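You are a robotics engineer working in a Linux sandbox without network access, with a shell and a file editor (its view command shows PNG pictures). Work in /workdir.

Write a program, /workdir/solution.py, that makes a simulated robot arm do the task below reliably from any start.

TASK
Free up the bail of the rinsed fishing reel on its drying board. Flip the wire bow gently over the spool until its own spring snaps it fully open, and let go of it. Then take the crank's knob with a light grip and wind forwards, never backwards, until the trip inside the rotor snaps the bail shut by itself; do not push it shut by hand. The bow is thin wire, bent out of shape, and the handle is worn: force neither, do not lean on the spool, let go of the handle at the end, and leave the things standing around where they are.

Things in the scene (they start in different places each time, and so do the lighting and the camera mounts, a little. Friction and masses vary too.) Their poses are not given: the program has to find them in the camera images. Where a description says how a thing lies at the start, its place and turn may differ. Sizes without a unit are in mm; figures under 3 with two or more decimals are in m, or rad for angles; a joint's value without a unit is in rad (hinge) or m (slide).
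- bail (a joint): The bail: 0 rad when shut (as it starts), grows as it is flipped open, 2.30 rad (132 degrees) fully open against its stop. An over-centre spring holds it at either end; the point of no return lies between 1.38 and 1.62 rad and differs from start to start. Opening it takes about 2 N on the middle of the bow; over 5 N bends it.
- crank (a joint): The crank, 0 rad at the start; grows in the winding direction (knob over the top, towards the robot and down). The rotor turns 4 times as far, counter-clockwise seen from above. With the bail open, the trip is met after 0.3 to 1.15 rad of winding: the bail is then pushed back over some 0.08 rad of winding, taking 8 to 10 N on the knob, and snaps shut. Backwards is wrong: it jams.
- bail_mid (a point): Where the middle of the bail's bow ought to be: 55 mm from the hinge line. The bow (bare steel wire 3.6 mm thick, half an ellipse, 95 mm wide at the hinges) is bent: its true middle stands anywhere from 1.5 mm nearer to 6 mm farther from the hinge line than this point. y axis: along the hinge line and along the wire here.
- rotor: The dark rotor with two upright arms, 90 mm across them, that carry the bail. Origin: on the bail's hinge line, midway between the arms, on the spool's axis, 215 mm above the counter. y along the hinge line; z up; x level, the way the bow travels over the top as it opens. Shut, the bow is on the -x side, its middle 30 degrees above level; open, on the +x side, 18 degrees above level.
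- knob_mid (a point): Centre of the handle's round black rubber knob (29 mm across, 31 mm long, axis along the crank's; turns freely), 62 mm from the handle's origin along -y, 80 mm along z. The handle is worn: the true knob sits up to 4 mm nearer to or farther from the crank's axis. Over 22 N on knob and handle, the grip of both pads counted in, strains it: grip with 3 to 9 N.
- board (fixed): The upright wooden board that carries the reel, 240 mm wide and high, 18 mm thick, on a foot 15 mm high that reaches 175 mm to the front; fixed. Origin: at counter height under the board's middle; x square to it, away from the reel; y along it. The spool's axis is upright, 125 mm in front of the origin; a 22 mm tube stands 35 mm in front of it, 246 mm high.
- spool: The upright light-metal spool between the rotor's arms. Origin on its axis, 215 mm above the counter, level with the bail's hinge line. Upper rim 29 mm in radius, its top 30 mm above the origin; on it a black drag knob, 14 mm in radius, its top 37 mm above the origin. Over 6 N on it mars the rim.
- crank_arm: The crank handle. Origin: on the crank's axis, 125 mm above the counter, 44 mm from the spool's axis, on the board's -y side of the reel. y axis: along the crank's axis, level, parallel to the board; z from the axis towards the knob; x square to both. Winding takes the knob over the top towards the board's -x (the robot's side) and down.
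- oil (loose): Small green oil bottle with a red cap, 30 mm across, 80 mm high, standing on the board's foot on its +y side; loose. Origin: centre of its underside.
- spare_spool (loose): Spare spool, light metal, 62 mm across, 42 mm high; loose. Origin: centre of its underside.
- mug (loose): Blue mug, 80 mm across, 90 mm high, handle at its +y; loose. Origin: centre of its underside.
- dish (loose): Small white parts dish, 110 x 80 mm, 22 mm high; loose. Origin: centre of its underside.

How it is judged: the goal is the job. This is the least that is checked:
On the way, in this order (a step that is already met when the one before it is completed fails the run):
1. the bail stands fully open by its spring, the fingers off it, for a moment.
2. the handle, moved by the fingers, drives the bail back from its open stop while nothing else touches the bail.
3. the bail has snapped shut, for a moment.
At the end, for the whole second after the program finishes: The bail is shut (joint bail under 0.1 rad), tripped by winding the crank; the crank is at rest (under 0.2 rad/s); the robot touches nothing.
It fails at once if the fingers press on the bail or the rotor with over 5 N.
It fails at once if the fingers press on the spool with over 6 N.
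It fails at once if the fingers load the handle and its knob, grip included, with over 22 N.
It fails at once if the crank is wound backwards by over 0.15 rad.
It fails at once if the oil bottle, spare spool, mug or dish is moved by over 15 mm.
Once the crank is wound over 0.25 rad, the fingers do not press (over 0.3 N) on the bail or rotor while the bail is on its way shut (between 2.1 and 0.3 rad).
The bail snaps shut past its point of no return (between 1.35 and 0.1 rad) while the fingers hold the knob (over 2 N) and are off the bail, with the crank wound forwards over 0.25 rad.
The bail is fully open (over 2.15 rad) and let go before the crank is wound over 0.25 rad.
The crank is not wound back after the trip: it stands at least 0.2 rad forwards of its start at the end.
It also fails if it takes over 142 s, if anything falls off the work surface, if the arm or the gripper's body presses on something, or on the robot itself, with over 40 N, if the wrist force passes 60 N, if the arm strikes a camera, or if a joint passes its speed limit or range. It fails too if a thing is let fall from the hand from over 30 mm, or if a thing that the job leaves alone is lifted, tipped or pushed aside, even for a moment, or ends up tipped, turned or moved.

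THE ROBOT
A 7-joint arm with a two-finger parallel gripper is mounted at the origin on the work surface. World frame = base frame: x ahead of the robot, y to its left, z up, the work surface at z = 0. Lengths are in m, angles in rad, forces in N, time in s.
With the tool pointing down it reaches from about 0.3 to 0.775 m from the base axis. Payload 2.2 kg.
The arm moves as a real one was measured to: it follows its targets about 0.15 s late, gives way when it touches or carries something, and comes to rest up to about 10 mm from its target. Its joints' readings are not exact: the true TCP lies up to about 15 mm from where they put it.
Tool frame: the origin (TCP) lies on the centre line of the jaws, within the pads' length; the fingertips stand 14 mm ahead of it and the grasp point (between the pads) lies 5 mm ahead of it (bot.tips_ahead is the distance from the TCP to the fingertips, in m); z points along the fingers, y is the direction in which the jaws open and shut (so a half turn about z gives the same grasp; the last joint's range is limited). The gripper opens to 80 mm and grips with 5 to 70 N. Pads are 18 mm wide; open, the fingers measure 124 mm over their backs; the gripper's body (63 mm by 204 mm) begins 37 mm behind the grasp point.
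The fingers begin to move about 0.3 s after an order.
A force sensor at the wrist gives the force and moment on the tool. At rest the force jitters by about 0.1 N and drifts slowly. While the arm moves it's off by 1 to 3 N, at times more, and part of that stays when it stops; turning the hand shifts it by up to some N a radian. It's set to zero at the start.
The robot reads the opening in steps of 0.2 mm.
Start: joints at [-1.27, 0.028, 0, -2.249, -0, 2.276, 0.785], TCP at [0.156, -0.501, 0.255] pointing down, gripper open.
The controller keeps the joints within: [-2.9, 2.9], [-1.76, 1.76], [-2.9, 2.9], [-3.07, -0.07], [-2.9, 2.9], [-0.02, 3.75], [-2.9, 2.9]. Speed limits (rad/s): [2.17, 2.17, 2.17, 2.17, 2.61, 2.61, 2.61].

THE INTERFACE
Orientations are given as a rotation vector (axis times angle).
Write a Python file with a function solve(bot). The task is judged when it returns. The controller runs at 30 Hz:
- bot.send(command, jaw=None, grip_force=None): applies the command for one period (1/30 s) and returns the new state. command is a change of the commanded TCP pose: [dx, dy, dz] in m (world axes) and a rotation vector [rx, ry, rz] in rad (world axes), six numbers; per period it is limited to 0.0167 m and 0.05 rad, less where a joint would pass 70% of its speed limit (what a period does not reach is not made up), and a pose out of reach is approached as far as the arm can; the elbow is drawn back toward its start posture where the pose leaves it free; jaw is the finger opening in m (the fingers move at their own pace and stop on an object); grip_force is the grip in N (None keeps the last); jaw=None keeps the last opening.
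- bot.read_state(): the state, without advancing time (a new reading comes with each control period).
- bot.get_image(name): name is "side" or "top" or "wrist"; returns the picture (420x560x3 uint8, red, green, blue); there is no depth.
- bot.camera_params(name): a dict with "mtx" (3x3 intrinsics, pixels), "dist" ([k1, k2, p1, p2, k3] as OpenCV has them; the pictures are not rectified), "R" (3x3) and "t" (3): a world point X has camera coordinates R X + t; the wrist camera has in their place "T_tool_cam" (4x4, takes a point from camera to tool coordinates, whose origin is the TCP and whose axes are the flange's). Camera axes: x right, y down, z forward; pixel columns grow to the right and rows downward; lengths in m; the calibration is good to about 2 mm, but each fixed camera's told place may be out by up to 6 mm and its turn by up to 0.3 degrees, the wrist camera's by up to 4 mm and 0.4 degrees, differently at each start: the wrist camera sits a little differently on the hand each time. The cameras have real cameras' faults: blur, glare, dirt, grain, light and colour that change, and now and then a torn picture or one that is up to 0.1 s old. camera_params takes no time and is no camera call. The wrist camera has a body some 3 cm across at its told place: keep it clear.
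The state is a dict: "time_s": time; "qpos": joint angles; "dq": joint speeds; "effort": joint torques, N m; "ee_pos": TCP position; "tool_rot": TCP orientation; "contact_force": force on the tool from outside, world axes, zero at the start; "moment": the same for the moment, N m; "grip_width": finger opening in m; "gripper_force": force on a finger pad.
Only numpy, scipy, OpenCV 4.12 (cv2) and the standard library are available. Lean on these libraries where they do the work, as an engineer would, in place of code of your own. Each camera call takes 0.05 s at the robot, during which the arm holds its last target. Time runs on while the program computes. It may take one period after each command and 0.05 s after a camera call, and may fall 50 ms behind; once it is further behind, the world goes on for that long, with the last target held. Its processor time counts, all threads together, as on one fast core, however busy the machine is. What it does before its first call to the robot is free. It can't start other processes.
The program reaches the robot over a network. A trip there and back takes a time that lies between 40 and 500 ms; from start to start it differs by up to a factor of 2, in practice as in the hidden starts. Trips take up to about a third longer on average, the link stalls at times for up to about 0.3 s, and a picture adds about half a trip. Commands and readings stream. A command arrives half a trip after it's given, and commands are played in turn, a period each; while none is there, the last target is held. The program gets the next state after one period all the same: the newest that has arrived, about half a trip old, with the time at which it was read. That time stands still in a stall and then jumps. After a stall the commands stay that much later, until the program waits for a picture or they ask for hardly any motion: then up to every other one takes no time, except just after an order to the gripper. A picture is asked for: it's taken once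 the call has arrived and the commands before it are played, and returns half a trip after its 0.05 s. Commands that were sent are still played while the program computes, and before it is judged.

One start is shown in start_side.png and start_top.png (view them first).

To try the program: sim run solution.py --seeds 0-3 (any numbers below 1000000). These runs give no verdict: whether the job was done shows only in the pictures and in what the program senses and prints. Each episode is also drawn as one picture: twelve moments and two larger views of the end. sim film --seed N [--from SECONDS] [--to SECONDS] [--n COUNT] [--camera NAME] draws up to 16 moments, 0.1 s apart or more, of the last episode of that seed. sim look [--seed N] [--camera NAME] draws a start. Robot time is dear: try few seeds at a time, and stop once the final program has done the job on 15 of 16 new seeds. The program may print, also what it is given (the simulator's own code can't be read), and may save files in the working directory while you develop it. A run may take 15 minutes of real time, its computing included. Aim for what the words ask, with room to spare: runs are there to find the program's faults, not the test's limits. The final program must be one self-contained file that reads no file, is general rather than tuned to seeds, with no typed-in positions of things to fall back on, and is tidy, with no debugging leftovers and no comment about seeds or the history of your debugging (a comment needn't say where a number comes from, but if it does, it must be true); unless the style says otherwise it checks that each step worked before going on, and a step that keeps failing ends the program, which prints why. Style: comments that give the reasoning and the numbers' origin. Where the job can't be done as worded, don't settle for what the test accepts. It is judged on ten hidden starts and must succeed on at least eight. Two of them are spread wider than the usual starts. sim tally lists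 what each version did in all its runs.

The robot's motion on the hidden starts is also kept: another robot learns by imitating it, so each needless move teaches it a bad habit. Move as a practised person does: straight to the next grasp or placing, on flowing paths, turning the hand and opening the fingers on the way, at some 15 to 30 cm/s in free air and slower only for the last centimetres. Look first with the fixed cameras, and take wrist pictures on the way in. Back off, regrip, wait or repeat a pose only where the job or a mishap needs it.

View /workdir/start_side.png

View /workdir/start_top.png

```bash
cd /workdir; ls -la; sim --help; sim run --help; sim look --help; sim film --help; nproc; python3 -V; python3 -c "import numpy, scipy, cv2; print(numpy.__version__, scipy.__version__, cv2.__version__)"; pip list 2>/dev/null
```

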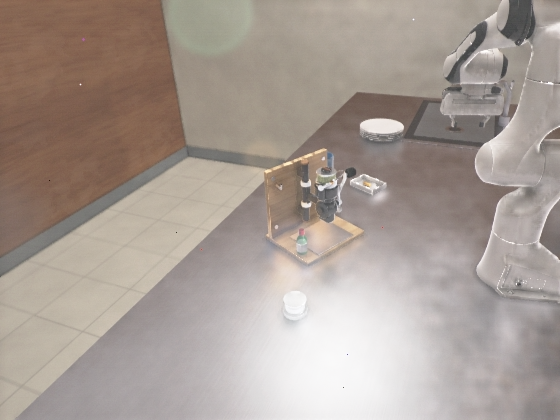

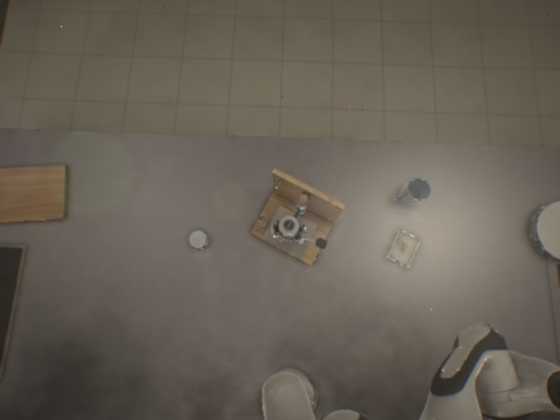

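```text
total 488
drwxr-xr-x  3 agent agent   4096 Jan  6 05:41 .
drwxr-xr-x 23 root  root    4096 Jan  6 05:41 ..
drwxr-xr-x  2 agent agent   4096 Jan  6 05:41 pics
-rw-r--r--  1 agent agent 285346 Jan  1  1970 start_side.png
-rw-r--r--  1 agent agent 197680 Jan  1  1970 start_top.png
usage: sim [-h] {run,look,film,tally} ...

positional arguments:
  {run,look,film,tally}

options:
  -h, --help            show this help message and exit
usage: sim run [-h] [--seeds SEEDS] [--film] program

positional arguments:
  program

options:
  -h, --help     show this help message and exit
  --seeds SEEDS
  --film
usage: sim look [-h] [--seed SEED] [--camera CAMERA]

options:
  -h, --help       show this help message and exit
  --seed SEED
  --camera CAMERA
usage: sim film [-h] [--seed SEED] [--from START] [--to STOP] [--n N]
                [--camera CAMERA]

options:
  -h, --help       show this help message and exit
  --seed SEED
  --from START
  --to STOP
  --n N
  --camera CAMERA
4
Python 3.13.15
2.3.5 1.16.1 4.12.0
```

```bash
cd /workdir; sim tally; sim look --seed 1; sim look --seed 1 --camera wrist; ls -la pics
python3 -c "
import cv2
a=cv2.imread('start_side.png')[130:280,240:400];b=cv2.imread('start_top.png')[150:300,220:380]
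import numpy as np
cv2.imwrite('pics/z.png',cv2.resize(np.hstack([a,b]),None,fx=5,fy=5,interpolation=cv2.INTER_CUBIC))"
```

View /workdir/pics/z.png

```text
no runs yet
picture: /workdir/pics/look_1.png
picture: /workdir/pics/look_2.png
total 472
drwxr-xr-x 2 agent agent   4096 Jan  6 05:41 .
drwxr-xr-x 3 agent agent   4096 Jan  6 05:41 ..
-rw-r--r-- 1 agent agent 211644 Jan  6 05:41 look_1.png
-rw-r--r-- 1 agent agent 260893 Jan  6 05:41 look_2.png
```

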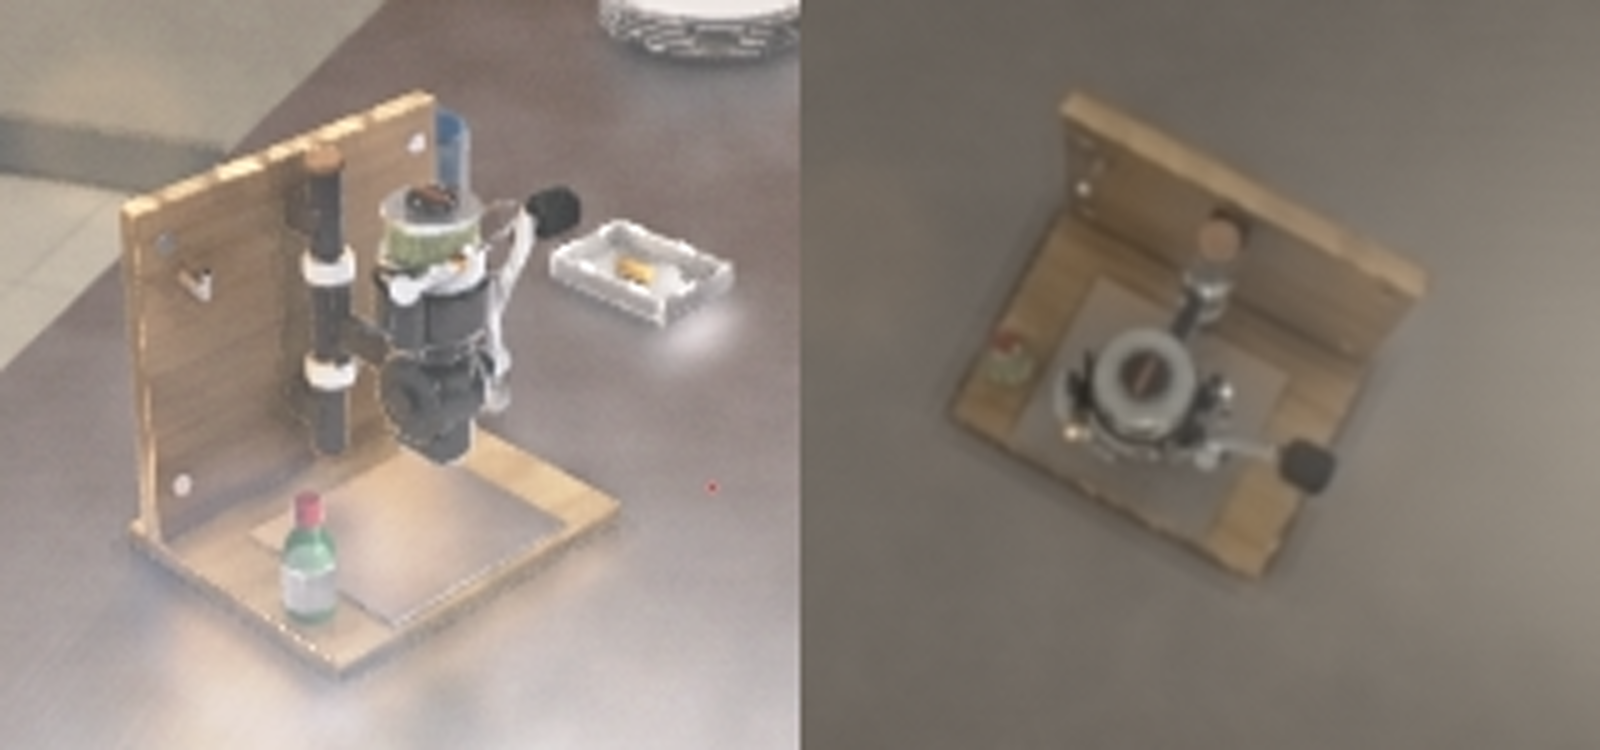

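View /workdir/pics/look_1.png

View /workdir/pics/look_2.png

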